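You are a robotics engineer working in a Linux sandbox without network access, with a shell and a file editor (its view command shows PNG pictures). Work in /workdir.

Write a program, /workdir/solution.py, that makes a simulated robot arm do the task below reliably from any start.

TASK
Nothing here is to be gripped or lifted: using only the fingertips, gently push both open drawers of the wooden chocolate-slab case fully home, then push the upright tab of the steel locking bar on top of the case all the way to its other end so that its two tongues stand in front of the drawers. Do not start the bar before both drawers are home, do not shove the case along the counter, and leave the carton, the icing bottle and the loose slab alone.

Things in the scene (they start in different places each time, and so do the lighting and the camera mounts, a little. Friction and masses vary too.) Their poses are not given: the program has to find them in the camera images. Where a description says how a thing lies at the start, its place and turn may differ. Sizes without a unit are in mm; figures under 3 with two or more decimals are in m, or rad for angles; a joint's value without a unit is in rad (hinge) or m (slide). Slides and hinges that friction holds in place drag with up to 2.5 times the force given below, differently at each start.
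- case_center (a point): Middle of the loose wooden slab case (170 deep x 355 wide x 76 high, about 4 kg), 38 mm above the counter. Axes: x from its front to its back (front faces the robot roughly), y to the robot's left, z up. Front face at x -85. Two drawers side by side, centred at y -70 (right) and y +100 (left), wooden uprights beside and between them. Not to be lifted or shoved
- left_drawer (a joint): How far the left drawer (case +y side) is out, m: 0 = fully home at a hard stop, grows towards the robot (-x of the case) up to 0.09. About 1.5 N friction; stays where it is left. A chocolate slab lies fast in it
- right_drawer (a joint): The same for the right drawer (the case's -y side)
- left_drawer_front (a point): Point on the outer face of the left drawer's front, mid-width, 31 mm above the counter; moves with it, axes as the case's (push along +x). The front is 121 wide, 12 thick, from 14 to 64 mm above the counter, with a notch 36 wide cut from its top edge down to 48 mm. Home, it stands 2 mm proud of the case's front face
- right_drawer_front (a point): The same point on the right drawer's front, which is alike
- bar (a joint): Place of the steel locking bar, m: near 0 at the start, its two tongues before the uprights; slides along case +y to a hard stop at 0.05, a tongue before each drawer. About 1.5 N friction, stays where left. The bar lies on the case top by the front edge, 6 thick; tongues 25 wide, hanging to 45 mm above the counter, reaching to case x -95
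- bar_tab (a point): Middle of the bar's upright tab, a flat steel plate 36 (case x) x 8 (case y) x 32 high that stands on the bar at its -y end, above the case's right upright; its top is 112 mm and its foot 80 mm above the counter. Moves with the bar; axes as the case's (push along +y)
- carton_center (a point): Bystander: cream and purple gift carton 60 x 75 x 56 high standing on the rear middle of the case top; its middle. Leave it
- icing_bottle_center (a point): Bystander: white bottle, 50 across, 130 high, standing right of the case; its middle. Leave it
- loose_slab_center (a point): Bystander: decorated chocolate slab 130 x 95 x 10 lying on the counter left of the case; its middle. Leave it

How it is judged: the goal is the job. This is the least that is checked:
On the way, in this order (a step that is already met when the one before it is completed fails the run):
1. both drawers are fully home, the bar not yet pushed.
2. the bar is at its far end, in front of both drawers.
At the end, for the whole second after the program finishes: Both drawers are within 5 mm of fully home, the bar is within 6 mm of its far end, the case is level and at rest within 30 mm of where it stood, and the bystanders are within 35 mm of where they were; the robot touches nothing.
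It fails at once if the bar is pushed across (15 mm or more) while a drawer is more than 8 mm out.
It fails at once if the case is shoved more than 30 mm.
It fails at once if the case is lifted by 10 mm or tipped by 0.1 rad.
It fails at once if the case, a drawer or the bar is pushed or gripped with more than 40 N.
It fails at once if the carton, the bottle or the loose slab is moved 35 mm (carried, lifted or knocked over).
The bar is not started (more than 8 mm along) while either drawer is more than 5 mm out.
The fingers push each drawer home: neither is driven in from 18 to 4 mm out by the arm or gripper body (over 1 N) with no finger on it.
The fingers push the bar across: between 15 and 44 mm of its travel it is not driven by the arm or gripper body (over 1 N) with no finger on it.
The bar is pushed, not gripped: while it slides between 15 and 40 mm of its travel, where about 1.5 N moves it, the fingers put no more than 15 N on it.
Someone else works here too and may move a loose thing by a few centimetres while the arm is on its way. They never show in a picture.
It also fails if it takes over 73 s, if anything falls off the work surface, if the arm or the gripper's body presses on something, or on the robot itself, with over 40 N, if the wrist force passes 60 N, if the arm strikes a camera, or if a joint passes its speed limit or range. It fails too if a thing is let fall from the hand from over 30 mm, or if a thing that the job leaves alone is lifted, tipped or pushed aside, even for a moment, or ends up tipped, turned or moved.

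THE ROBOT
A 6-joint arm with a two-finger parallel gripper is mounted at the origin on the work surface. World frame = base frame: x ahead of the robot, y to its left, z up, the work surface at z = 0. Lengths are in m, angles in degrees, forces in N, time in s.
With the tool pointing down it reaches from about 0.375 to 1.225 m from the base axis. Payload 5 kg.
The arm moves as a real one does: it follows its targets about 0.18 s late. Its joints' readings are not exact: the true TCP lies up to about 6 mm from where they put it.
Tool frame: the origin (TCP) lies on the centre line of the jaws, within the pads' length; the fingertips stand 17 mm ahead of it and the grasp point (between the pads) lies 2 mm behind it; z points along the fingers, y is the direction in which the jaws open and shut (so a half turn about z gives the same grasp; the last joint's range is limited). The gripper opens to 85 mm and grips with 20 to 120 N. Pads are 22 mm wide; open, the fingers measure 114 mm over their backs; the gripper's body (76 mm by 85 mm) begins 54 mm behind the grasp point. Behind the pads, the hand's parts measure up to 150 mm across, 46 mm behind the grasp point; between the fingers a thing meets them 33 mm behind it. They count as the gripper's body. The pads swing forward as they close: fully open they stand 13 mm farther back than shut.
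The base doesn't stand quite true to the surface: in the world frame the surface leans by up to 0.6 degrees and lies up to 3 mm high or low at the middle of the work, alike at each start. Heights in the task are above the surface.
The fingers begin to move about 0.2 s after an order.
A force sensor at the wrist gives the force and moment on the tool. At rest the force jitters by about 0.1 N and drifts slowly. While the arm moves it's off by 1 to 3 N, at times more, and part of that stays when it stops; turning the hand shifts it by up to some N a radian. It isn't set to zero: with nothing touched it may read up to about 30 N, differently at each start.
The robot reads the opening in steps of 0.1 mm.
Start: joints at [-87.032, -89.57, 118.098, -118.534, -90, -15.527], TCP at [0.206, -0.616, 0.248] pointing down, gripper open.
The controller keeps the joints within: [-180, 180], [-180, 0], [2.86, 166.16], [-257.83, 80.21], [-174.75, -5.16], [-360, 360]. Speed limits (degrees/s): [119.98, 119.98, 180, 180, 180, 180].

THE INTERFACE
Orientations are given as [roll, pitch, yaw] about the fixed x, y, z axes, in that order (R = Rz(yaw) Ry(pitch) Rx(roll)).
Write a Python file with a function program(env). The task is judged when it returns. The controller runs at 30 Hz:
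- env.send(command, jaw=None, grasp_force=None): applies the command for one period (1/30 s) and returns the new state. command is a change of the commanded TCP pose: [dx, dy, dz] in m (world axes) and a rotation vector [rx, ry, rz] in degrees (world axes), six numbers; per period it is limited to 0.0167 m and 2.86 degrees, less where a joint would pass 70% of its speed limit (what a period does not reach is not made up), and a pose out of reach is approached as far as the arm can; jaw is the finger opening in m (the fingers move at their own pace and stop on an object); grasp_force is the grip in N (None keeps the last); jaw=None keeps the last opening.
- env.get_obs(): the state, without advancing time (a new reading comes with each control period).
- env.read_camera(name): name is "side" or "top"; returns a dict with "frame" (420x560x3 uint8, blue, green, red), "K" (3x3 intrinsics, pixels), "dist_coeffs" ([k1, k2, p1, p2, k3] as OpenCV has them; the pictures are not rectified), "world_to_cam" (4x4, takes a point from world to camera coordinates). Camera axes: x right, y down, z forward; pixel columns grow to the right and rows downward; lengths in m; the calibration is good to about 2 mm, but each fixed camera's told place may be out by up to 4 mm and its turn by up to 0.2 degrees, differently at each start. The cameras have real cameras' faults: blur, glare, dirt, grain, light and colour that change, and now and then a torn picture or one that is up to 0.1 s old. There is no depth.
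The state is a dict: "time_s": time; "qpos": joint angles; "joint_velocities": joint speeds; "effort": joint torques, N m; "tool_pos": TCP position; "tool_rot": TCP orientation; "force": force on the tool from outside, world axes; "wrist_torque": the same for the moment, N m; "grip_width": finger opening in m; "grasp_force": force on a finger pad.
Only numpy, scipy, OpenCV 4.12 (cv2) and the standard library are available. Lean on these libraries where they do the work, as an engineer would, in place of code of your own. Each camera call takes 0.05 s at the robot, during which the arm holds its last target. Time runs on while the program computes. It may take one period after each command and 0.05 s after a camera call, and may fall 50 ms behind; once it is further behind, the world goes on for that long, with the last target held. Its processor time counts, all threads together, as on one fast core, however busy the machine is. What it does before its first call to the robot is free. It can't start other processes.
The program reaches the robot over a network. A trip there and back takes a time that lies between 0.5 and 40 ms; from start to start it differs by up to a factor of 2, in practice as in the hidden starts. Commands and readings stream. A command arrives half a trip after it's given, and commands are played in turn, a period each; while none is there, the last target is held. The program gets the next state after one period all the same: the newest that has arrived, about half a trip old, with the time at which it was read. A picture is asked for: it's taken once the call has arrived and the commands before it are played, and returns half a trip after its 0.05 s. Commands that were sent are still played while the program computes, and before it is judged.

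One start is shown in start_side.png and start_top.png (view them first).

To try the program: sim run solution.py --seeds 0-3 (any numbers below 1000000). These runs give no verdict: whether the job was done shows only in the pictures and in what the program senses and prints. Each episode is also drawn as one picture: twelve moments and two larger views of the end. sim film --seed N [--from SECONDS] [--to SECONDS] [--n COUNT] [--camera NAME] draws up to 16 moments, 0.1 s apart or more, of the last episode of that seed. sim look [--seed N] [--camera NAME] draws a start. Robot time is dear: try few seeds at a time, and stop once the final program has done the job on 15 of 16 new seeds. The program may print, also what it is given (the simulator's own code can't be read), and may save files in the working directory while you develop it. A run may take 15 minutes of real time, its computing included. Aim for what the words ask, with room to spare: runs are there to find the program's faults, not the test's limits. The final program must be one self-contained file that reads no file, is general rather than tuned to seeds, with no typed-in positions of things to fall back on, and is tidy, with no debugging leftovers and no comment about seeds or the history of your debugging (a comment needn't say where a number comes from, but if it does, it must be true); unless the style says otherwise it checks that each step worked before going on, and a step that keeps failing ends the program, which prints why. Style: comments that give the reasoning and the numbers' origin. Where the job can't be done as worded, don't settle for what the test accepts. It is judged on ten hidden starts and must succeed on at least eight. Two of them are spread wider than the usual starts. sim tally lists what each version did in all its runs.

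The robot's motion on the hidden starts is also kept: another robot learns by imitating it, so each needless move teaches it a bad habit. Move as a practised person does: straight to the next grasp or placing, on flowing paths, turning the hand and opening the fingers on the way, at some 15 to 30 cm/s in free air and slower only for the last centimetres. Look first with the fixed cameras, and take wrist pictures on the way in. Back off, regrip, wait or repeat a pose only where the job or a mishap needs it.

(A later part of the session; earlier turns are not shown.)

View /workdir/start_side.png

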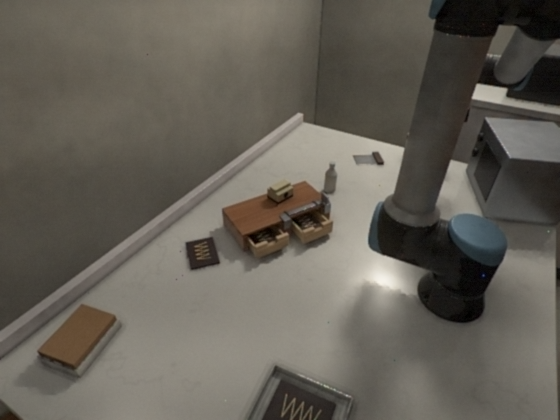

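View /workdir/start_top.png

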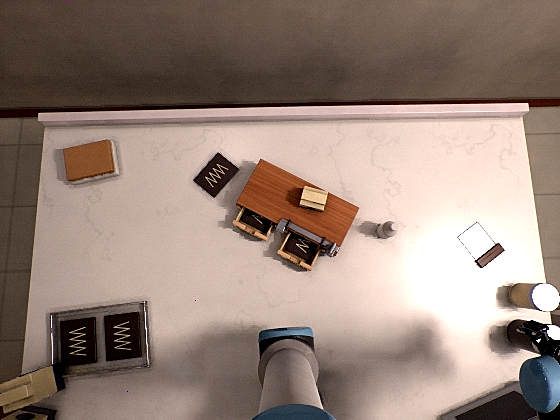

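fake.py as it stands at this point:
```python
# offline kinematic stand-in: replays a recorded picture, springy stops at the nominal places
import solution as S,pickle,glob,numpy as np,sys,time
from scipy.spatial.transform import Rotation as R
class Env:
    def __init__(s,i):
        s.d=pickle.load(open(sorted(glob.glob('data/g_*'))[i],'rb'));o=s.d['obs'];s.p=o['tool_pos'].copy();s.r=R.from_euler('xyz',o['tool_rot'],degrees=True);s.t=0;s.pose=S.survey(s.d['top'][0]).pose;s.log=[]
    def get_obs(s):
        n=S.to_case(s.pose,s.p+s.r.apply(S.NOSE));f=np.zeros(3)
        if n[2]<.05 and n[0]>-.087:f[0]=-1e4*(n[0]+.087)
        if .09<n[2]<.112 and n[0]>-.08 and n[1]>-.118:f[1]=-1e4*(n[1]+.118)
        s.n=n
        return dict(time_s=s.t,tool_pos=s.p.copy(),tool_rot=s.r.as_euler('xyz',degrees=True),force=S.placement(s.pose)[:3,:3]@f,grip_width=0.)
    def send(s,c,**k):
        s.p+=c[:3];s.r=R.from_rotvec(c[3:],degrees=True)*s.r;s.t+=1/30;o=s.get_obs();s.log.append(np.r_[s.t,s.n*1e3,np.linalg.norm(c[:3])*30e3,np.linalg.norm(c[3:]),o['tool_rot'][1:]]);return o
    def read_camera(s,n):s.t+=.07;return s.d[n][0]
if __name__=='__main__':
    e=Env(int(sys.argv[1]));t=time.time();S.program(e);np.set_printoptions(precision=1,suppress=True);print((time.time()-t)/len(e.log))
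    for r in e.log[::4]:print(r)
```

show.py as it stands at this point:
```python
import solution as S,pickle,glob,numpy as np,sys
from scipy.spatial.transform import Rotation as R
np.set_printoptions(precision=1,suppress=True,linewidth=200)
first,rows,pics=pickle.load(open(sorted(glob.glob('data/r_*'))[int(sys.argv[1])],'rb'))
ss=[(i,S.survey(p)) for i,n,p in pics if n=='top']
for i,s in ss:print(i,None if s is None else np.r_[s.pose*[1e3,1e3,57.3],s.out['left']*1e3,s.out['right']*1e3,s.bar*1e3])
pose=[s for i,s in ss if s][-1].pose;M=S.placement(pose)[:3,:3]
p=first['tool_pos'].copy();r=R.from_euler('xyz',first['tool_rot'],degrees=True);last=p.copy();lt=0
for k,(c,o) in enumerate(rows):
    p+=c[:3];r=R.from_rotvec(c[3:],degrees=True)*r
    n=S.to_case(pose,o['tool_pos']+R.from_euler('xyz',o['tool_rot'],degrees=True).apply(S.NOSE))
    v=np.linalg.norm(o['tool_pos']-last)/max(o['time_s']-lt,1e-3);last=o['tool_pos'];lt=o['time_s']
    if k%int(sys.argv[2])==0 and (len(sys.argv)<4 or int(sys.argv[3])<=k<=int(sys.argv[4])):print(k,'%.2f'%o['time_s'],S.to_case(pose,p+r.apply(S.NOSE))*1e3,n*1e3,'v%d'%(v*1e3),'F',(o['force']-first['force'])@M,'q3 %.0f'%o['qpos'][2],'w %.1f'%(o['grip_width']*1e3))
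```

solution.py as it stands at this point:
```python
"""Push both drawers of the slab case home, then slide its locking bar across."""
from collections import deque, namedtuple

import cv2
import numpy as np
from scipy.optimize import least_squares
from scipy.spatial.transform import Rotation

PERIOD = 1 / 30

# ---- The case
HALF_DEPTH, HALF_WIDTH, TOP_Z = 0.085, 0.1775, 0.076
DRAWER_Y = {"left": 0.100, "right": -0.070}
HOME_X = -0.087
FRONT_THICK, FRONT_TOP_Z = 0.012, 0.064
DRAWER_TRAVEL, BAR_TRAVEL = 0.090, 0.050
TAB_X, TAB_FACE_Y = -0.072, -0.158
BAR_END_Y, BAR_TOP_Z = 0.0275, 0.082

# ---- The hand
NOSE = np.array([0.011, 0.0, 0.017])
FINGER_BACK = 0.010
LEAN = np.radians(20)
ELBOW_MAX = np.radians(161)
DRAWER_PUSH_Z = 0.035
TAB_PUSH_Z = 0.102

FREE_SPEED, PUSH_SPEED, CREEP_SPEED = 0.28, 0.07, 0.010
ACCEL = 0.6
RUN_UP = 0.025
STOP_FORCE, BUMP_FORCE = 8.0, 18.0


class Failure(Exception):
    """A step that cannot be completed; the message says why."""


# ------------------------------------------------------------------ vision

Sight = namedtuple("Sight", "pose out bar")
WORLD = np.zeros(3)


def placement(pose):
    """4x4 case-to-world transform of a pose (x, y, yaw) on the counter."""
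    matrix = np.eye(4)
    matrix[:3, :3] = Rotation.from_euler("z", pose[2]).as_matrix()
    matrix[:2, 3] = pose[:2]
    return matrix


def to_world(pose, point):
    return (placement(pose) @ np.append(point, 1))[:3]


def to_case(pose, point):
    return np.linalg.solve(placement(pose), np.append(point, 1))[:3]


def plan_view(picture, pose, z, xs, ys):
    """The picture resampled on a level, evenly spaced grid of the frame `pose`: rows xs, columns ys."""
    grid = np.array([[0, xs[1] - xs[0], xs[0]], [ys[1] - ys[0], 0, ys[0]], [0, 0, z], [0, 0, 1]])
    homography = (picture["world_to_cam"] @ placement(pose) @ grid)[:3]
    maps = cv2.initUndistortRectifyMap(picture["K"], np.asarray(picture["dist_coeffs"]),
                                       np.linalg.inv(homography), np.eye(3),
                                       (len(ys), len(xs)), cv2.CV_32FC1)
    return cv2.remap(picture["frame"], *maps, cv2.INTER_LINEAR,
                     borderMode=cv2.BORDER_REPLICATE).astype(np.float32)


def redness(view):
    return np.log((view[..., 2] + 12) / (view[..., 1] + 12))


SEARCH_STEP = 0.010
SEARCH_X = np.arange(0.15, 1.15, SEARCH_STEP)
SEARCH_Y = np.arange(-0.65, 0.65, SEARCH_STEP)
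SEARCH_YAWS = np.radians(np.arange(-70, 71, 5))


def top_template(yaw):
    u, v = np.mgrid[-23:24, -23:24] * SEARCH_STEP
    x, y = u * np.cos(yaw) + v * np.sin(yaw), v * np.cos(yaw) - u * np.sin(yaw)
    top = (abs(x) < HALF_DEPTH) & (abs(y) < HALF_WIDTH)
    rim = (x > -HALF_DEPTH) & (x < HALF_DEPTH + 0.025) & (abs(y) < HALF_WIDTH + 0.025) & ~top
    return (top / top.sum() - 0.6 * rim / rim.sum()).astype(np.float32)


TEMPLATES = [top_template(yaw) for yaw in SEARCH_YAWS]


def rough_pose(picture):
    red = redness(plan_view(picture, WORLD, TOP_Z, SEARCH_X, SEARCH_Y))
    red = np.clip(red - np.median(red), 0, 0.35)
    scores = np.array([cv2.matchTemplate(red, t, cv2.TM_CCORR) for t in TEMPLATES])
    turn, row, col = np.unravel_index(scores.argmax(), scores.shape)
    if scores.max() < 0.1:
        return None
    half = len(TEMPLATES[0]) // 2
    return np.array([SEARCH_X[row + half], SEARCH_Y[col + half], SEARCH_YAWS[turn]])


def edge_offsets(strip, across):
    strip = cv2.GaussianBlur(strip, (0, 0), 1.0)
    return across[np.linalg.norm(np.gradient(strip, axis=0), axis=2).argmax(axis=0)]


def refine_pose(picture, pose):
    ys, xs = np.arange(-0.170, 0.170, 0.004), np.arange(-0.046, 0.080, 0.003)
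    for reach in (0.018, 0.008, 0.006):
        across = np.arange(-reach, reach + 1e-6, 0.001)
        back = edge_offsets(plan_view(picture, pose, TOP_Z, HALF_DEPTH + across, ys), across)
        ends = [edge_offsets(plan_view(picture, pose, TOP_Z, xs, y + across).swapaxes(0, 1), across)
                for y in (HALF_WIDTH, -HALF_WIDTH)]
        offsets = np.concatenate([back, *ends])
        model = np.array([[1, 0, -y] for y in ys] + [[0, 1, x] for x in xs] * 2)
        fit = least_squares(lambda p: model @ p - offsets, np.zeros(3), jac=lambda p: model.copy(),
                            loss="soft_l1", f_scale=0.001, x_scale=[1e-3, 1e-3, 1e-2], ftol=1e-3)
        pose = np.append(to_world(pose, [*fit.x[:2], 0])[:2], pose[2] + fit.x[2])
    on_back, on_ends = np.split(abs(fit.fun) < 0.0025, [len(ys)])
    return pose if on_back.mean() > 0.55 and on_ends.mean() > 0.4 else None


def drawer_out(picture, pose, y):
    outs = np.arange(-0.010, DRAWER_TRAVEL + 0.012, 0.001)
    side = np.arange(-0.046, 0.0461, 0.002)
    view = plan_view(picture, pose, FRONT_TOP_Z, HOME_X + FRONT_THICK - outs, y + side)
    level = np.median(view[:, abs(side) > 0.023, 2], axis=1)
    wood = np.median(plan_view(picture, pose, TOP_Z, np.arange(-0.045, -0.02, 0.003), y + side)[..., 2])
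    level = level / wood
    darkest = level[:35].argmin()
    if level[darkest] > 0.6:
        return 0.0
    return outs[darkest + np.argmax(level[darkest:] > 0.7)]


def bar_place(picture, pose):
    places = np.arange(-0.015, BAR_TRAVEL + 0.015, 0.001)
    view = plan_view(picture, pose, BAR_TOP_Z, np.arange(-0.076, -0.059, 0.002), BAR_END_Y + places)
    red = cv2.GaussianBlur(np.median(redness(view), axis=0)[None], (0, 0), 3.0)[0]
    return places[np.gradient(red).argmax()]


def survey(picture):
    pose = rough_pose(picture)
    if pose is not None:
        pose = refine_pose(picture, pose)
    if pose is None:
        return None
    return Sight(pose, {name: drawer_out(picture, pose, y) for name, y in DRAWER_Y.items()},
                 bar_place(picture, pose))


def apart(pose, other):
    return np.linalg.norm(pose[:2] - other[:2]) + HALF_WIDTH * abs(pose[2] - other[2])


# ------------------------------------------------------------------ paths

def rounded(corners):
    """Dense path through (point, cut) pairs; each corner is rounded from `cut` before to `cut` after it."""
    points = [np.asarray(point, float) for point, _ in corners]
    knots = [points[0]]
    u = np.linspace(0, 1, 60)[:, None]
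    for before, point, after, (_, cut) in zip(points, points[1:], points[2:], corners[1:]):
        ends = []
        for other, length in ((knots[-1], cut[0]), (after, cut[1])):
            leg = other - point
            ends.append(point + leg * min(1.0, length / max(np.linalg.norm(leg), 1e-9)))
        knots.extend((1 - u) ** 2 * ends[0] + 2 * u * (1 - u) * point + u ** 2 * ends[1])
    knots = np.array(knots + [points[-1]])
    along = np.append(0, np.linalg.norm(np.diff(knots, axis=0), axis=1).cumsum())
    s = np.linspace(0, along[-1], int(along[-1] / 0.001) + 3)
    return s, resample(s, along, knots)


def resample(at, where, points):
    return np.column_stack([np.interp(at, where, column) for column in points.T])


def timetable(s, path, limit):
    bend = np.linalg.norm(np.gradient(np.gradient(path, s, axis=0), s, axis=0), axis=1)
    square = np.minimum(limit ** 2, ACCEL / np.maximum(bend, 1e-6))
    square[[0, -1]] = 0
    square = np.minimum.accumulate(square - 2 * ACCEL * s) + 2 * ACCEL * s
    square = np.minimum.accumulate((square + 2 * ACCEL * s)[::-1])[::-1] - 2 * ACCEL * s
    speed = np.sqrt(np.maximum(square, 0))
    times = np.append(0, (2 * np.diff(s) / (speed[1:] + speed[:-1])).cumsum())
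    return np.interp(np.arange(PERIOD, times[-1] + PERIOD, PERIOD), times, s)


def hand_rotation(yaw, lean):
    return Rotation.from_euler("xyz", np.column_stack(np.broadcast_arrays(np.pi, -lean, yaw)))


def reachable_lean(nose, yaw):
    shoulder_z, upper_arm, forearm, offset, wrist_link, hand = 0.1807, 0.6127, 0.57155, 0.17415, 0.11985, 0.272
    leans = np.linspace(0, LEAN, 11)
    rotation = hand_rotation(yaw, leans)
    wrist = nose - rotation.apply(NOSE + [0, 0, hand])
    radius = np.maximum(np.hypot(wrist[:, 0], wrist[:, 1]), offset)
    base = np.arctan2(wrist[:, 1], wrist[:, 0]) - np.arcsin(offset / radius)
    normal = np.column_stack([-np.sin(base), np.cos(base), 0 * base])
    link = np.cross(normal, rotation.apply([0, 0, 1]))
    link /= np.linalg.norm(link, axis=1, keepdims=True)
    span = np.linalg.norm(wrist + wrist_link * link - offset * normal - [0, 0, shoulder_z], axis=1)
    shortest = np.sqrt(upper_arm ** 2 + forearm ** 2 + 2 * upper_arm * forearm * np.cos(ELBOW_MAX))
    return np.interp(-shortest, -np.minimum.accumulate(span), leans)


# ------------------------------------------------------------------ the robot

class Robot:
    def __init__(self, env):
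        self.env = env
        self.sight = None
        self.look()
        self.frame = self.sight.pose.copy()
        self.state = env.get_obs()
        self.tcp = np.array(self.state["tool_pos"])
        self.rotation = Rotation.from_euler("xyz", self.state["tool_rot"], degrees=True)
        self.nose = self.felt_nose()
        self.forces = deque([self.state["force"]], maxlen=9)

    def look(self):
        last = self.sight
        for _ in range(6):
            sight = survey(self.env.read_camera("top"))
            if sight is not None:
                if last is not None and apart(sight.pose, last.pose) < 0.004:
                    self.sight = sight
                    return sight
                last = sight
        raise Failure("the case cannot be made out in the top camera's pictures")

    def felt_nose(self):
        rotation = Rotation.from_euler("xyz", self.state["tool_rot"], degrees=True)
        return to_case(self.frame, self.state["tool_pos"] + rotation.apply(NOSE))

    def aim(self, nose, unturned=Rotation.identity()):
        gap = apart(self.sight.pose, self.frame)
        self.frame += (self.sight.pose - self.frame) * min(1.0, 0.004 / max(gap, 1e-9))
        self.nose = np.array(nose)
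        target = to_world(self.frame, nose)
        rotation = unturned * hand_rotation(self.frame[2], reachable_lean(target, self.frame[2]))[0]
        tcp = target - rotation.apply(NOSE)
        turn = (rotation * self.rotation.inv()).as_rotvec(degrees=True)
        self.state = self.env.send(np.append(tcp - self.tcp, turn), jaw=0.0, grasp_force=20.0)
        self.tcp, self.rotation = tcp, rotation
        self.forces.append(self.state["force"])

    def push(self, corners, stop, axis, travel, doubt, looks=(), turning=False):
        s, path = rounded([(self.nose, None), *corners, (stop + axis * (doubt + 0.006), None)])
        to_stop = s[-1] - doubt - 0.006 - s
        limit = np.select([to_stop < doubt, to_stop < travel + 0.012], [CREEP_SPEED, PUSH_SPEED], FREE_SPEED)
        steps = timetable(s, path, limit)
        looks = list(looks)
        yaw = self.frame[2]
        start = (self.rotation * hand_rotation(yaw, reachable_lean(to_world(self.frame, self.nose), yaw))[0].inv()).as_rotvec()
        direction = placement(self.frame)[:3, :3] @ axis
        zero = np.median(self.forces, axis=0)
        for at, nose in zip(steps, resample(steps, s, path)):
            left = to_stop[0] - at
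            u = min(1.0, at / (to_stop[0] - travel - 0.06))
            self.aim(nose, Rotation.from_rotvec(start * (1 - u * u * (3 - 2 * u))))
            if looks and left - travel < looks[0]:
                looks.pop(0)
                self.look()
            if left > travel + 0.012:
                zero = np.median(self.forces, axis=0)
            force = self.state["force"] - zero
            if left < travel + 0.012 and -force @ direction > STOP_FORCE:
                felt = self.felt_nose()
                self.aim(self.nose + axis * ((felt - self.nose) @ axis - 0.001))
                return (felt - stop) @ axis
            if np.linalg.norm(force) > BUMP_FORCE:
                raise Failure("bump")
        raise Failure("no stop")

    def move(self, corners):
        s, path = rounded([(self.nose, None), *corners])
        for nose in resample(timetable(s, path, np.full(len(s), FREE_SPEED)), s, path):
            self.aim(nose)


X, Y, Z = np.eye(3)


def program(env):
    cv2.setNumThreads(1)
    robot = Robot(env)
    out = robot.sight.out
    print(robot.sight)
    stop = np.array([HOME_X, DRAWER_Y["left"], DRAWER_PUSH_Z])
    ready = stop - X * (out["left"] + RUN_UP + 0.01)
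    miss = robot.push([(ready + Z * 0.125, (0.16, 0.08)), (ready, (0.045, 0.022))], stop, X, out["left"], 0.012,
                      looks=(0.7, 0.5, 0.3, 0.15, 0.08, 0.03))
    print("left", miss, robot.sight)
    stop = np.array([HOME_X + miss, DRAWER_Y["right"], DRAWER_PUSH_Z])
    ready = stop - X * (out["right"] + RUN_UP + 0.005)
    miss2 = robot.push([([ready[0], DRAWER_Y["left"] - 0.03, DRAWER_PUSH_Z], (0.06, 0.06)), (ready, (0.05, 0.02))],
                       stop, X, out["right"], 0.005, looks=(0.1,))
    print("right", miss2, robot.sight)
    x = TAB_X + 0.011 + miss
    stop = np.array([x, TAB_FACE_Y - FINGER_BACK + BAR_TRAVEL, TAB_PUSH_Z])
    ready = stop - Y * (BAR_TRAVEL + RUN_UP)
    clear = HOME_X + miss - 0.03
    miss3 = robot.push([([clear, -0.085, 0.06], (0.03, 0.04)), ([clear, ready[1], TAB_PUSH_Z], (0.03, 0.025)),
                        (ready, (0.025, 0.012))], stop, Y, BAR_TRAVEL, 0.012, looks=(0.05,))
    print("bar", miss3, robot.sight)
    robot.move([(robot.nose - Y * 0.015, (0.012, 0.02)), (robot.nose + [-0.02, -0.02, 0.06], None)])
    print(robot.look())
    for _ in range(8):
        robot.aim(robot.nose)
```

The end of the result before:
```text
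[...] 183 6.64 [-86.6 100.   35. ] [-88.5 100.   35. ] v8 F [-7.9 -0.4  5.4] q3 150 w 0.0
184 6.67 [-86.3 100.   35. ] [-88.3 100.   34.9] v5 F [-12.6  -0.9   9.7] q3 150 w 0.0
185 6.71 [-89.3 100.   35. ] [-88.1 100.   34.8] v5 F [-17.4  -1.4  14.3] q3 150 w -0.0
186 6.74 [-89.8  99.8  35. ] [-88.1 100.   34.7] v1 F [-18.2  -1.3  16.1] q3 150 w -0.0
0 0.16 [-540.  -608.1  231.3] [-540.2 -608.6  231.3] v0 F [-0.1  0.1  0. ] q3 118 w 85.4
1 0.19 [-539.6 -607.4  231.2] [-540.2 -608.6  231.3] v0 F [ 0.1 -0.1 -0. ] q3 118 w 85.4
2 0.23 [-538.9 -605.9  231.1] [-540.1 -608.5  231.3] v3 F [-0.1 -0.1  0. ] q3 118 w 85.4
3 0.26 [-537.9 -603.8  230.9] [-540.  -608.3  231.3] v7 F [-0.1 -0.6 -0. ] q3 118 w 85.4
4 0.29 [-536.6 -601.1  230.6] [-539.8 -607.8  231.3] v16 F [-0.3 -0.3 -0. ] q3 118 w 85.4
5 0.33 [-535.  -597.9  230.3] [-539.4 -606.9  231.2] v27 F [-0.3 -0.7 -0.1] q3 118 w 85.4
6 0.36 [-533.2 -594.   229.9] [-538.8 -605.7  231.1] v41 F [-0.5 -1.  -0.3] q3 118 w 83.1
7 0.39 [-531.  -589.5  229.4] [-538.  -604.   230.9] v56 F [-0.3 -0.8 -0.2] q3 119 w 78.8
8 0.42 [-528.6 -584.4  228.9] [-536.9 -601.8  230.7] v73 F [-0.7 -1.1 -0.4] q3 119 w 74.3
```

```bash
cd /workdir; python3 - <<'E'
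s=open('solution.py').read()
s=s[:s.index('# ------------------------------------------------------------------ the robot')]
s=s.replace('''FREE_SPEED, PUSH_SPEED, CREEP_SPEED = 0.28, 0.07, 0.010
ACCEL = 0.6
RUN_UP = 0.025
STOP_FORCE, BUMP_FORCE = 8.0, 18.0
''','''CLEAR_Z = 0.160
X, Y, Z = np.eye(3)

FREE_SPEED, PUSH_SPEED, CREEP_SPEED = 0.28, 0.07, 0.008
ACCEL = 0.6
RUN_UP = 0.030
SEEN_DOUBT, FELT_DOUBT = 0.012, 0.006
OVERRUN = 0.006
STOP_RISE, STOP_MIN, STOP_MAX = 2.5, 5.0, 10.0
BUMP_FORCE = 15.0
SEEN_SLACK = 0.006
TRIES = 3
''').replace('''class Failure(Exception):
    """A step that cannot be completed; the message says why."""
''','''class Failure(Exception):
    """The job cannot go on; the message says why."""


class Mishap(Exception):
    """One push went wrong; it may be tried again."""
''')
s+='''# ------------------------------------------------------------------ the robot

def clipped(vector, limit):
    return vector * min(1.0, limit / max(np.linalg.norm(vector), 1e-9))


class Robot:
    def __init__(self, env):
        self.env = env
        self.sight = None
        self.look()
        self.frame = self.sight.pose.copy()
        self.state = env.get_obs()
        self.tcp = np.array(self.state["tool_pos"])
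        self.rotation = Rotation.from_euler("xyz", self.state["tool_rot"], degrees=True)
        self.nose = self.felt_nose()
        self.forces = deque([self.state["force"]], maxlen=9)

    def look(self):
        last = self.sight
        for _ in range(6):
            sight = survey(self.env.read_camera("top"))
            if sight is not None:
                if last is not None and apart(sight.pose, last.pose) < 0.004:
                    self.sight = sight
                    return sight
                last = sight
        raise Failure("the case cannot be made out in the top camera's pictures")

    def felt_nose(self):
        rotation = Rotation.from_euler("xyz", self.state["tool_rot"], degrees=True)
        return to_case(self.frame, self.state["tool_pos"] + rotation.apply(NOSE))

    def pushing_rotation(self):
        yaw = self.frame[2]
        return hand_rotation(yaw, reachable_lean(to_world(self.frame, self.nose), yaw))[0]

    def aim(self, nose, unturned=np.zeros(3)):
        gap = apart(self.sight.pose, self.frame)
        self.frame += (self.sight.pose - self.frame) * min(0.25, 0.005 / max(gap, 1e-9))
        self.nose = np.array(nose)
        wanted = Rotation.from_rotvec(unturned) * self.pushing_rotation()
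        turn = clipped((wanted * self.rotation.inv()).as_rotvec(degrees=True), 2.8)
        self.rotation = Rotation.from_rotvec(turn, degrees=True) * self.rotation
        step = clipped(to_world(self.frame, nose) - self.rotation.apply(NOSE) - self.tcp, 0.016)
        self.tcp += step
        self.state = self.env.send(np.append(step, turn), jaw=0.0, grasp_force=20.0)
        self.forces.append(self.state["force"])

    def move(self, corners):
        s, path = rounded([(self.nose, None), *corners])
        for nose in resample(timetable(s, path, FREE_SPEED), s, path):
            self.aim(nose)

    def push(self, corners, stop, axis, travel, doubt, looks):
        s, path = rounded([(self.nose, None), *corners, (stop + axis * (doubt + OVERRUN), None)])
        at_stop = s[-1] - doubt - OVERRUN
        at_touch = at_stop - travel - SEEN_DOUBT
        steps = timetable(s, path, np.select([s > at_stop - doubt, s > at_touch],
                                             [CREEP_SPEED, PUSH_SPEED], FREE_SPEED))
        unturned = (self.rotation * self.pushing_rotation().inv()).as_rotvec()
        looks = list(looks)
        zero = np.median(self.forces, axis=0)
        for at, nose in zip(steps, resample(steps, s, path)):
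            done = min(1.0, at / max(at_touch - 0.05, 0.01))
            self.aim(nose, unturned * (1 - done ** 2 * (3 - 2 * done)))
            usual = np.median(self.forces, axis=0)
            if at < at_touch:
                zero = usual
            else:
                against = -placement(self.frame)[:3, :3] @ axis
                limit = np.clip((usual - zero) @ against + STOP_RISE, STOP_MIN, STOP_MAX)
                if (self.state["force"] - zero) @ against > (limit if at > at_stop - doubt else STOP_MAX):
                    felt = self.felt_nose()
                    self.aim(felt - axis * 0.003)
                    miss = (felt - stop) @ axis
                    if miss < -doubt:
                        raise Mishap(f"it stuck {-miss * 1000:.0f} mm short of its stop")
                    return miss
            if at > 0.010 and np.linalg.norm(self.state["force"] - zero) > BUMP_FORCE:
                self.aim(self.felt_nose())
                raise Mishap("the hand bumped into something")
            if looks and at_touch - at < looks[0][0]:
                looks.pop(0)[1]()
        raise Mishap("no stop was felt where it should be")


# ------------------------------------------------------------------ the job

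def from_above(ready):
    return [([*ready[:2], CLEAR_Z], (0.16, 0.08)), (ready, (0.040, 0.018))]


def push_drawer(robot, name, bias, low):
    out = robot.sight.out[name]
    stop = np.array([HOME_X + (bias or 0.0), DRAWER_Y[name], DRAWER_PUSH_Z])
    ready = stop - X * (out + RUN_UP)
    if low:
        corners = [([ready[0], robot.nose[1] - 0.03, DRAWER_PUSH_Z], (0.06, 0.06)), (ready, (0.05, 0.018))]
        looks = [(0.1, robot.look)]
    else:
        corners = from_above(ready)
        looks = [(d, robot.look) for d in (0.7, 0.5, 0.3, 0.15, 0.08, 0.02)]
    miss = robot.push(corners, stop, X, out, SEEN_DOUBT if bias is None else FELT_DOUBT, looks)
    print(name, miss, robot.sight)
    return (bias or 0.0) + miss


def push_bar(robot, bias):
    stop = np.array([TAB_X + NOSE[0] + bias, TAB_FACE_Y - FINGER_BACK + BAR_TRAVEL, TAB_PUSH_Z])
    ready = stop - Y * (BAR_TRAVEL + RUN_UP)
    clear = HOME_X + bias - 0.03
    corners = [([clear, -0.085, 0.06], (0.03, 0.04)), ([clear, ready[1], TAB_PUSH_Z], (0.03, 0.025)),
               (ready, (0.025, 0.015))]
    miss = robot.push(corners, stop, Y, BAR_TRAVEL, SEEN_DOUBT, [(0.06, robot.look), (0.01, robot.look)])
    print("bar", miss, robot.sight)


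def program(env):
    cv2.setNumThreads(1)
    robot = Robot(env)
    bias = push_drawer(robot, "left", None, False)
    bias = push_drawer(robot, "right", bias, True)
    push_bar(robot, bias)
    robot.move([(robot.nose - Y * 0.012, (0.012, 0.02)), (robot.nose + [-0.02, -0.02, 0.06], None)])
    print(robot.look())
    for _ in range(8):
        robot.aim(robot.nose)
'''
open('solution.py','w').write(s)
E
python3 fake.py 0 | head -5; cat solution.py tail.py > dev.py; time sim run dev.py --seeds 0-2; for i in -3 -2 -1; do python3 show.py $i 1000; done
```

```text
left 0.0006500870942605791 Sight(pose=array([ 0.56368534, -0.00265741, -0.06120496]), out={'left': np.float64(0.07199999999999994), 'right': np.float64(0.053999999999999944)}, bar=np.float64(0.0010000000000000148))
right 6.95110853581038e-05 Sight(pose=array([ 0.56368534, -0.00265741, -0.06120496]), out={'left': np.float64(0.07199999999999994), 'right': np.float64(0.053999999999999944)}, bar=np.float64(0.0010000000000000148))
bar 0.0006962379682365211 Sight(pose=array([ 0.56368534, -0.00265741, -0.06120496]), out={'left': np.float64(0.07199999999999994), 'right': np.float64(0.053999999999999944)}, bar=np.float64(0.0010000000000000148))
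Sight(pose=array([ 0.56368534, -0.00265741, -0.06120496]), out={'left': np.float64(0.07199999999999994), 'right': np.float64(0.053999999999999944)}, bar=np.float64(0.0010000000000000148))
0.0010561784861777067
seed 0: ran (15.49 s)
  peaks (forces smoothed over 0.04 s; joint_speed as a share of its limit): {'wrist_N': 12.76, 'joint_speed': 0.53}
  printed:
    left 0.0006051201821537511 Sight(pose=array([ 0.56372157, -0.0026309 , -0.06161091]), out={'left': np.float64(0.07099999999999994), 'right': np.float64(0.053999999999999944)}, bar=np.float64(0.0010000000000000148))
    right -0.00038990273750692805 Sight(pose=array([ 0.56375653, -0.00269511, -0.06121914]), out={'left': np.float64(0.03499999999999996), 'right': np.float64(0.053999999999999944)}, bar=np.float64(0.0010000000000000148))
    bar -0.009107170276948032 Sight(pose=array([ 0.56372404, -0.00271234, -0.06143327]), out={'left': np.float64(0.03499999999999996), 'right': np.float64(0.04499999999999995)}, bar=np.float64(0.0010000000000000148))
    Sight(pose=array([ 0.56373057, -0.00271283, -0.06062649]), out={'left': np.float64(0.03399999999999996), 'right': np.float64(0.04399999999999995)}, bar=np.float64(0.04900000000000006))
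seed 1: stopped at 11.99 s: the program stopped with an error, or used up its computing time (11.99 s)
  peaks (forces smoothed over 0.04 s; joint_speed as a share of its limit): {'wrist_N': 16.73, 'joint_speed': 0.39}
  printed:
    Traceback (most recent call last):
      File "/workdir/dev.py", line 364, in program
        try: _program(L)
             ~~~~~~~~^^^
      File "/workdir/dev.py", line 346, in program
        push_bar(robot, bias)
        ~~~~~~~~^^^^^^^^^^^^^
      File "/workdir/dev.py", line 337, in push_bar
        miss = robot.push(corners, stop, Y, BAR_TRAVEL, SEEN_DOUBT, [(0.06, robot.look), (0.01, robot.look)])
      File "/workdir/dev.py", line 300, in push
        raise Mishap(f"it stuck {-miss * 1000:.0f} mm short of its stop")
    program.Mishap: it stuck 14 mm short of its stop
    left 0.0015832446537833306 Sight(pose=array([0.58796775, 0.0962257 , 0.62101766]), out={'left': np.float64(0.031999999999999966), 'right': np.float64(0.04699999999999995)}, bar=np.float64(0.0020000000000000157))
    right -0.001195593770810549 Sight(pose=array([0.58784684, 0.09634647, 0.61864376]), out={'left': 0.0, 'right': np.float64(0.04599999999999995)}, bar=np.float64(0.0010000000000000148))
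seed 2: ran (15.67 s)
  peaks (forces smoothed over 0.04 s; joint_speed as a share of its limit): {'wrist_N': 14.57, 'joint_speed': 0.44}
  printed:
    left -0.0014728291290748013 Sight(pose=array([0.63723096, 0.06554965, 0.17271579]), out={'left': np.float64(0.07799999999999993), 'right': np.float64(0.06199999999999994)}, bar=np.float64(0.0020000000000000157))
    right -0.0010814069314748348 Sight(pose=array([0.63727881, 0.06587195, 0.17315127]), out={'left': 0.0, 'right': np.float64(0.06199999999999994)}, bar=np.float64(0.0010000000000000148))
    bar -0.00743213355143886 Sight(pose=array([0.63731468, 0.06574905, 0.1726534 ]), out={'left': np.float64(0.008999999999999982), 'right': np.float64(0.011999999999999981)}, bar=np.float64(0.0020000000000000157))
    Sight(pose=array([0.6373633 , 0.06570138, 0.17343213]), out={'left': 0.0, 'right': np.float64(0.004999999999999987)}, bar=np.float64(0.04900000000000006))
seed 0 drawn, picture: /workdir/pics/film_24_0.png
seed 1 drawn, picture: /workdir/pics/film_24_1.png
seed 2 drawn, picture: /workdir/pics/film_24_2.png
3 run
0 [587.9  96.3  35.5  32.   46.    1. ]
0 [588.   96.3  35.5  32.   46.    1. ]
23 [587.9  96.4  35.5  32.   46.    1. ]
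45 [587.6  96.7  35.3  33.   46.    0. ]
66 [587.6  96.3  35.4  32.   46.    1. ]
82 [587.7  96.2  35.5  31.   46.    1. ]
92 [588.   96.3  35.6  31.   47.    2. ]
102 [588.   96.2  35.6  32.   47.    2. ]
202 [587.8  96.3  35.4   0.   46.    1. ]
294 [587.8  96.8  35.3   0.    0.    0. ]
306 [588.   96.6  35.4   0.    0.    0. ]
0 0.15 [-726.7 -370.9  231.3] [-727.2 -371.2  231.3] v0 F [ 0. -0.  0.] q3 118 w 85.4
0 [637.2  65.8   9.9  78.   62.    2. ]
0 [637.3  65.9   9.9  78.   62.    2. ]
28 [637.3  65.8   9.9  78.   62.    1. ]
49 [637.2  65.8   9.9  78.   62.    2. ]
71 [637.2  65.8   9.9  78.   62.    2. ]
87 [637.3  65.9   9.9  78.   62.    1. ]
97 [637.3  65.7   9.9  78.   62.    2. ]
107 [637.2  65.5   9.9  78.   62.    2. ]
217 [637.3  65.9   9.9   0.   62.    1. ]
316 [637.3  65.7   9.9   0.    3.    2. ]
328 [637.3  65.7   9.9   9.   12.    2. ]
400 [637.4  65.7   9.9   0.    5.   49. ]
0 0.16 [-540.5 -607.9  231.3] [-540.8 -608.4  231.3] v0 F [-0.1  0.1  0. ] q3 118 w 85.4
0 [563.7  -2.7  -3.5  72.   54.    1. ]
0 [563.8  -2.7  -3.5  72.   54.    1. ]
24 [563.7  -2.7  -3.5  72.   54.    1. ]
46 [563.7  -2.8  -3.5  72.   54.    1. ]
67 [563.7  -2.7  -3.5  72.   54.    1. ]
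83 [563.7  -2.7  -3.5  72.   54.    1. ]
93 [563.6  -2.7  -3.5  71.   54.    1. ]
103 [563.7  -2.6  -3.5  71.   54.    1. ]
218 [563.8  -2.7  -3.5  35.   54.    1. ]
316 [563.7  -2.6  -3.5  35.   45.    1. ]
328 [563.7  -2.7  -3.5  35.   45.    1. ]
394 [563.7  -2.7  -3.5  34.   44.   49. ]
0 0.15 [-315.5 -643.9  231.3] [-315.6 -644.5  231.3] v0 F [-0.   0.1 -0. ] q3 118 w 85.4

real	0m27.719s
user	0m0.030s
sys	0m0.009s
```

```bash
cd /workdir; cat > late.py <<'E'
import solution as S,pickle,glob,numpy as np,cv2,sys
T=[]
for f in sorted(glob.glob('data/r_*'))[int(sys.argv[1]):]:
    first,rows,pics=pickle.load(open(f,'rb'));r=[]
    for i,n,p in pics[-int(sys.argv[2]):]:
        s=S.survey(p); pose=s.pose if s else pose
        v=S.plan_view(p,pose,.064,np.arange(.1,-.19,-.001),np.arange(.22,-.26,-.001));r.append(np.clip(v*150/np.percentile(v,70),0,255).astype(np.uint8))
    T.append(np.hstack(r))
cv2.imwrite('/tmp/a.png',np.vstack(T))
E
python3 late.py -3 4; python3 show.py -3 2 296 400 | tail -n +12;  python3 show.py -1 2 320 400 | tail -n +13
```

View /tmp/a.png

```text
296 10.55 [ -97.1 -197.5  101.9] [-109.2 -189.    98.5] v80 F [-0.2  0.4 -0.1] q3 137 w 0.0
298 10.62 [ -87.1 -197.8  102. ] [-105.6 -192.6   99.9] v81 F [ 0.3  0.2 -0.1] q3 136 w 0.0
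300 10.68 [ -76.2 -197.   102. ] [ -99.7 -195.   100.8] v101 F [-0.8  0.4  0.5] q3 136 w 0.0
302 10.75 [ -68.2 -194.5  102. ] [ -91.8 -196.4  101.4] v125 F [ 0.4  0.8 -0.2] q3 135 w 0.0
304 10.82 [ -63.4 -190.7  102. ] [ -83.2 -196.4  101.8] v128 F [0.9 1.5 0.2] q3 134 w 0.0
306 10.95 [ -61.1 -185.7  102. ] [ -69.6 -192.5  102. ] v101 F [1.8 1.5 0.6] q3 134 w 0.0
308 11.02 [ -60.7 -179.8  102. ] [ -65.9 -190.2  102. ] v61 F [1.1 0.6 0.3] q3 134 w 0.0
310 11.08 [ -60.7 -175.2  102. ] [ -63.5 -186.9  102. ] v61 F [0.5 1.1 0.8] q3 134 w 0.0
312 11.15 [ -60.6 -170.6  102. ] [ -62.1 -182.8  102. ] v65 F [ 0.9  0.6 -0.1] q3 134 w 0.0
314 11.22 [ -60.6 -165.9  102. ] [ -61.5 -178.5  102. ] v62 F [-2.5 -1.9  0.2] q3 135 w -0.0
316 11.28 [ -60.6 -161.3  102. ] [ -61.1 -174.1  102.1] v67 F [-2.6 -2.2 -0. ] q3 135 w -0.0
318 11.35 [ -60.6 -156.6  102. ] [ -60.9 -169.5  102.1] v68 F [-2.2 -1.9 -0.3] q3 135 w -0.0
320 11.42 [ -60.6 -152.   102. ] [ -60.8 -164.9  102.1] v69 F [-2.5 -2.3 -0.7] q3 136 w -0.0
322 11.48 [ -60.6 -147.3  102. ] [ -60.8 -160.3  102. ] v70 F [-2.8 -2.3 -0.7] q3 136 w -0.0
324 11.55 [ -60.6 -142.6  102. ] [ -60.8 -155.6  102. ] v70 F [-2.9 -2.2 -0.3] q3 136 w -0.0
326 11.62 [ -60.6 -138.   102. ] [ -60.8 -150.9  102. ] v69 F [-3.4 -1.9 -1.2] q3 137 w -0.0
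328 11.68 [ -60.6 -133.3  102. ] [ -60.8 -146.2  102. ] v70 F [-3.3 -2.4 -1.5] q3 137 w -0.0
330 11.75 [ -60.6 -130.5  102. ] [ -60.8 -141.6  102. ] v69 F [-2.3 -2.1 -1.5] q3 137 w -0.0
332 11.82 [ -60.6 -129.6  102. ] [ -60.8 -137.3  102. ] v61 F [-2.1 -1.6 -1.3] q3 138 w -0.0
334 11.88 [ -60.6 -129.   102. ] [ -60.8 -134.   101.9] v44 F [-1.9 -1.4 -1.3] q3 138 w -0.0
336 11.95 [ -60.6 -128.5  102. ] [ -60.8 -131.9  102. ] v27 F [ -1.1 -11.3  -4.6] q3 138 w -0.0
320 11.34 [ -87.3 -197.9  102. ] [-105.8 -192.1   99.9] v82 F [-2.4 -0.6 -0.7] q3 153 w 0.0
322 11.41 [ -76.3 -197.2  102. ] [ -99.9 -194.7  100.9] v103 F [-1.6 -1.4 -1.1] q3 153 w 0.0
324 11.47 [ -68.3 -194.8  102. ] [ -92.  -196.3  101.6] v126 F [-1.4 -1.  -1.7] q3 152 w 0.0
326 11.54 [ -63.4 -191.   102. ] [ -83.4 -196.5  102. ] v129 F [-0.7 -1.4 -1. ] q3 151 w 0.0
328 11.68 [ -61.2 -185.9  102. ] [ -69.7 -192.9  102.1] v101 F [-0.4 -0.9 -0.2] q3 150 w 0.0
330 11.74 [ -60.9 -180.   102. ] [ -65.9 -190.5  102.1] v62 F [-0.3 -1.8 -0.4] q3 150 w 0.0
332 11.81 [ -60.9 -175.3  102. ] [ -63.6 -187.2  102.1] v62 F [-0.9 -1.  -0.4] q3 150 w 0.0
334 11.88 [ -60.9 -170.7  102. ] [ -62.3 -183.   102. ] v66 F [-1.1 -1.  -0.7] q3 150 w 0.0
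336 11.94 [ -60.9 -166.   102. ] [ -61.6 -178.5  102. ] v68 F [-0.4 -0.6 -0.6] q3 150 w 0.0
338 12.01 [ -60.9 -161.3  102. ] [ -61.2 -174.   102. ] v67 F [-2.9 -3.4 -0.9] q3 150 w -0.0
340 12.07 [ -60.9 -156.7  102. ] [ -61.1 -169.5  102. ] v69 F [-2.8 -2.3 -0.2] q3 150 w -0.0
342 12.14 [ -60.9 -152.   102. ] [ -61.  -164.8  102. ] v69 F [-2.7 -2.7 -0.2] q3 150 w -0.0
344 12.21 [ -60.9 -147.3  102. ] [ -60.9 -160.2  102. ] v69 F [-2.9 -2.9  0.3] q3 151 w -0.0
346 12.28 [ -60.9 -142.7  102. ] [ -60.9 -155.5  102. ] v69 F [-3.5 -1.9  0.1] q3 151 w -0.0
348 12.34 [ -60.9 -138.   102. ] [ -60.9 -150.9  102. ] v69 F [-3.  -2.1  0.7] q3 151 w -0.0
350 12.41 [ -60.9 -133.4  102. ] [ -60.9 -146.2  102. ] v70 F [-3.5 -2.2  0. ] q3 151 w -0.0
352 12.47 [ -60.9 -130.5  102. ] [ -60.8 -141.6  102. ] v69 F [-3.  -2.2  1. ] q3 151 w -0.0
354 12.54 [ -60.9 -129.5  102. ] [ -60.8 -137.3  102.1] v61 F [-2.5 -1.7  0.9] q3 151 w -0.0
356 12.61 [ -60.9 -129.   102. ] [ -60.8 -134.   102.1] v44 F [-2.5 -1.5  0.9] q3 151 w -0.0
358 12.68 [ -60.9 -128.5  102. ] [ -60.8 -131.8  102.1] v28 F [-2.4 -2.2  0.6] q3 151 w -0.0
360 12.74 [ -60.9 -127.9  102. ] [ -60.8 -130.4  102.1] v18 F [-2.3 -2.1  1. ] q3 151 w -0.0
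362 12.81 [ -60.9 -127.4  102. ] [ -60.8 -129.5  102.1] v13 F [-2.1 -1.7  0.7] q3 151 w -0.0
364 12.88 [ -60.9 -126.9  102. ] [ -60.8 -128.7  102.1] v10 F [-2.3 -2.2  0.9] q3 151 w -0.0
366 12.94 [ -60.9 -126.3  102. ] [ -60.8 -128.1  102.1] v9 F [-2.2 -2.4  0.9] q3 151 w -0.0
368 13.01 [ -60.9 -125.8  102. ] [ -60.8 -127.5  102.1] v8 F [-2.  -2.6  1. ] q3 151 w -0.0
370 13.07 [ -60.9 -125.3  102. ] [ -60.8 -127.1  102.2] v4 F [-2.3 -8.  -0.6] q3 151 w -0.0
372 13.14 [ -60.8 -130.6  102.2] [ -60.8 -127.   102.2] v1 F [ -2.2 -10.5  -2.2] q3 151 w -0.0
374 13.21 [ -60.9 -133.   102.5] [ -60.8 -127.7  102.1] v13 F [-0.9 -0.3 -0.4] q3 151 w -0.0
376 13.28 [ -61.7 -137.5  104.6] [ -60.9 -129.3  102.2] v28 F [-1.3 -0.3 -1.1] q3 151 w 0.0
378 13.34 [ -63.3 -141.3  109.5] [ -61.1 -131.9  102.7] v44 F [-1.2 -0.3 -0.7] q3 151 w 0.0
380 13.41 [ -66.  -144.   117.5] [ -61.7 -135.2  104.5] v61 F [-1.  -0.1 -1.2] q3 151 w 0.0
382 13.47 [ -69.6 -145.5  128.4] [ -63.  -138.5  108.3] v84 F [-1.5 -0.4 -1. ] q3 151 w 0.0
384 13.54 [ -73.5 -147.1  140.1] [ -65.1 -141.4  114.6] v116 F [-1.   0.2 -1.7] q3 151 w 0.0
386 13.61 [ -76.6 -148.3  149.3] [ -67.8 -143.8  123.1] v146 F [-1.2 -0.5 -1.2] q3 150 w 0.0
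388 13.68 [ -78.8 -149.2  156.1] [ -70.8 -145.8  132.7] v153 F [-1.  -0.4 -0. ] q3 150 w 0.0
390 13.74 [ -80.2 -149.8  160.4] [ -73.7 -147.4  141.7] v139 F [-1.6 -0.5  0.2] q3 150 w 0.0
392 13.81 [ -80.8 -150.   161.9] [ -76.2 -148.5  149.3] v113 F [-1.9 -1.   0.6] q3 149 w 0.0
394 13.94 [ -80.8 -150.1  162.1] [ -79.2 -149.7  158.3] v63 F [-2.1 -0.6 -0.1] q3 149 w 0.0
396 14.01 [ -80.8 -150.1  162.1] [ -80.  -149.9  160.2] v25 F [-1.5 -0.3  0.1] q3 149 w 0.0
398 14.07 [ -80.7 -150.1  162.1] [ -80.4 -150.   161.2] v13 F [-1.2 -0.2 -0.2] q3 149 w 0.0
400 14.14 [ -80.7 -150.1  162.1] [ -80.6 -150.   161.7] v6 F [-1.3 -0.2 -0.6] q3 149 w 0.0
```

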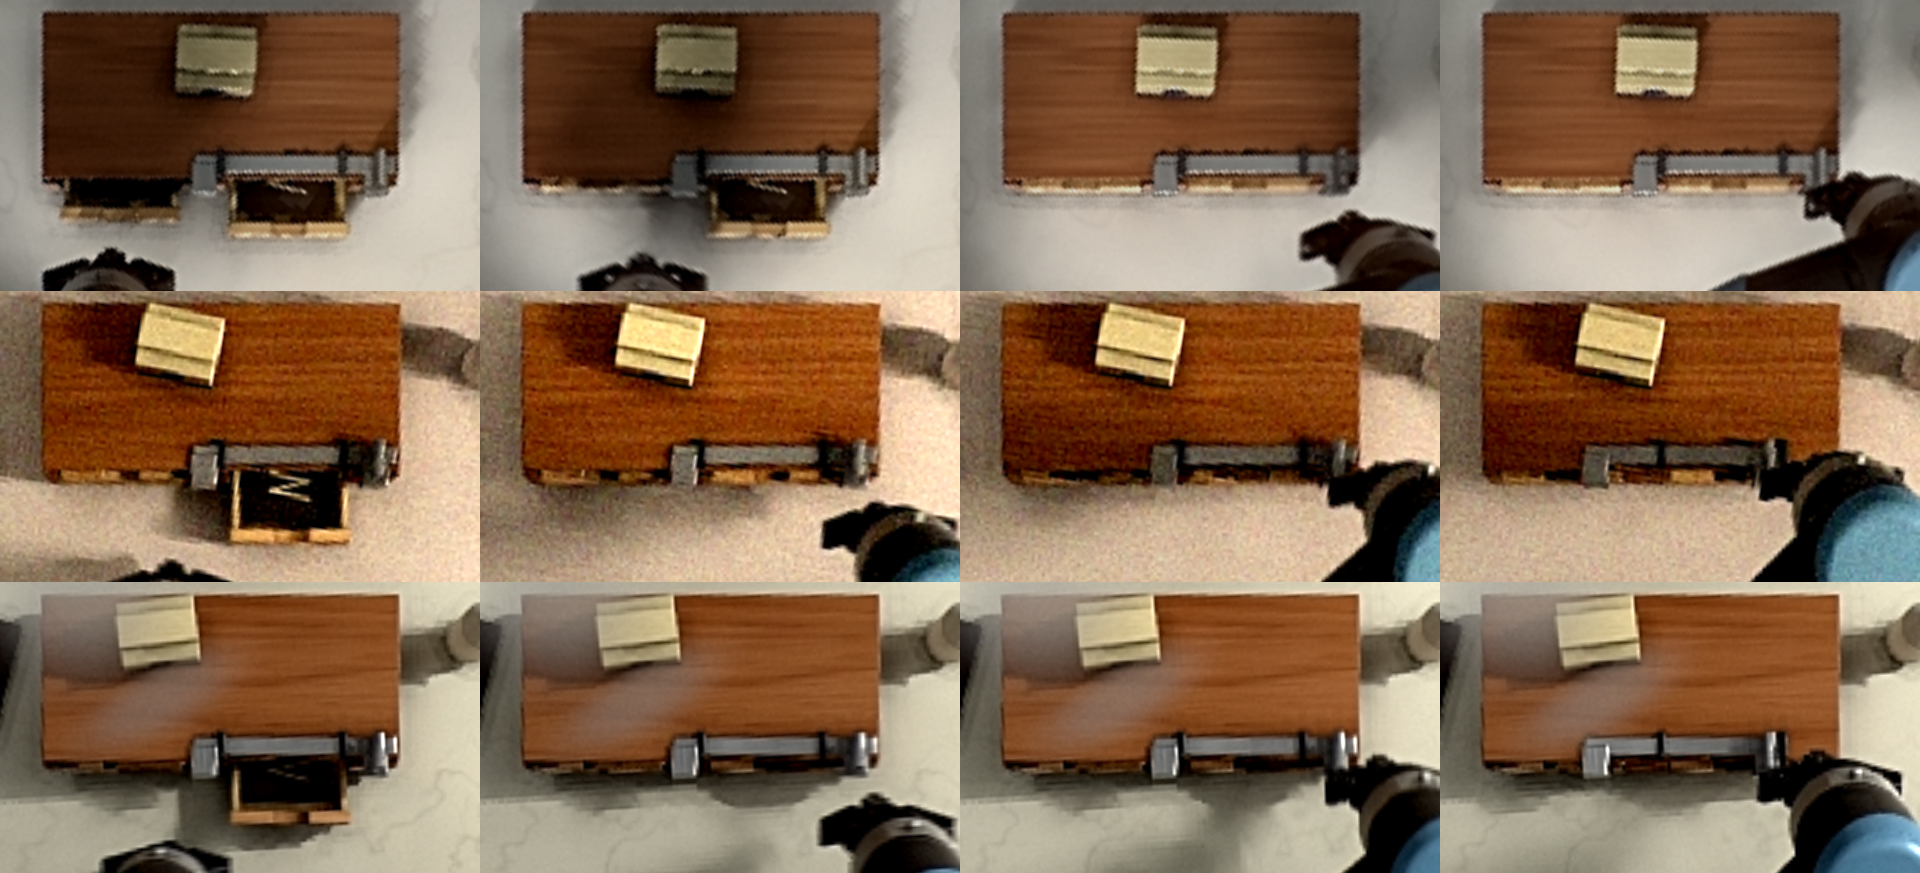

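```bash
cd /workdir; cat > lever.py <<'E'
import pickle,glob,numpy as np,sys
from scipy.spatial.transform import Rotation as R
np.set_printoptions(precision=1,suppress=True,linewidth=200)
for f in sorted(glob.glob('data/r_*'))[int(sys.argv[1]):]:
    first,rows,pics=pickle.load(open(f,'rb'))
    F=np.array([o['force'] for c,o in rows]);T=np.array([o['wrist_torque'] for c,o in rows]);k=20;print(f)
    while k<len(F):
        if np.linalg.norm(F[k]-np.median(F[k-9:k-3],0))>6:
            j=k+np.argmax(np.linalg.norm(F[k:k+3]-F[k-5],axis=1));M=R.from_euler('xyz',rows[j][1]['tool_rot'],degrees=True).as_matrix()
            f_=(F[j]-F[k-9:k-3].mean(0))@M;t=(T[j]-T[k-9:k-3].mean(0))@M
            r0=np.cross(f_,t)/(f_@f_);ax=0 if abs(f_[0])>abs(f_[1]) else 1;want=(.011,.0145)[ax]*-np.sign(f_[ax])
            print(j,'F tool',f_,'point on line of action',1e3*(r0+f_*(want-r0[ax])/f_[ax]));k+=20
        k+=1
E
python3 lever.py -3
```

```text
data/r_1799217477177460944.pkl
180 F tool [ -7.6  -0.5 -12.1] point on line of action [ 11.   -3.8 311. ]
266 F tool [-6.5 -1.4 -8.7] point on line of action [ 11.    0.4 293.6]
337 F tool [-0.5 16.7 11.4] point on line of action [  0.9 -14.5 272.1]
data/r_1799217478654729491.pkl
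192 F tool [-5.6  0.4 -9.1] point on line of action [ 11.    4.1 296.4]
241 F tool [-4.9 -0.3 -3.9] point on line of action [ 11.  -14.7 339.6]
287 F tool [ -7.6   0.3 -10.8] point on line of action [ 11.    0.7 293.8]
377 F tool [-1.   6.8  2.3] point on line of action [ -2.4 -14.5 286.7]
data/r_1799217479309189793.pkl
118 F tool [-5.3 -0.3 -5. ] point on line of action [ 11.   13.6 363.2]
195 F tool [-4.8  0.2 -9. ] point on line of action [ 11.   -1.6 296.3]
288 F tool [-5.6 -0.2 -9.6] point on line of action [ 11.    4.4 305.7]
372 F tool [-1.   8.4  2.8] point on line of action [  0.5 -14.5 279. ]
```

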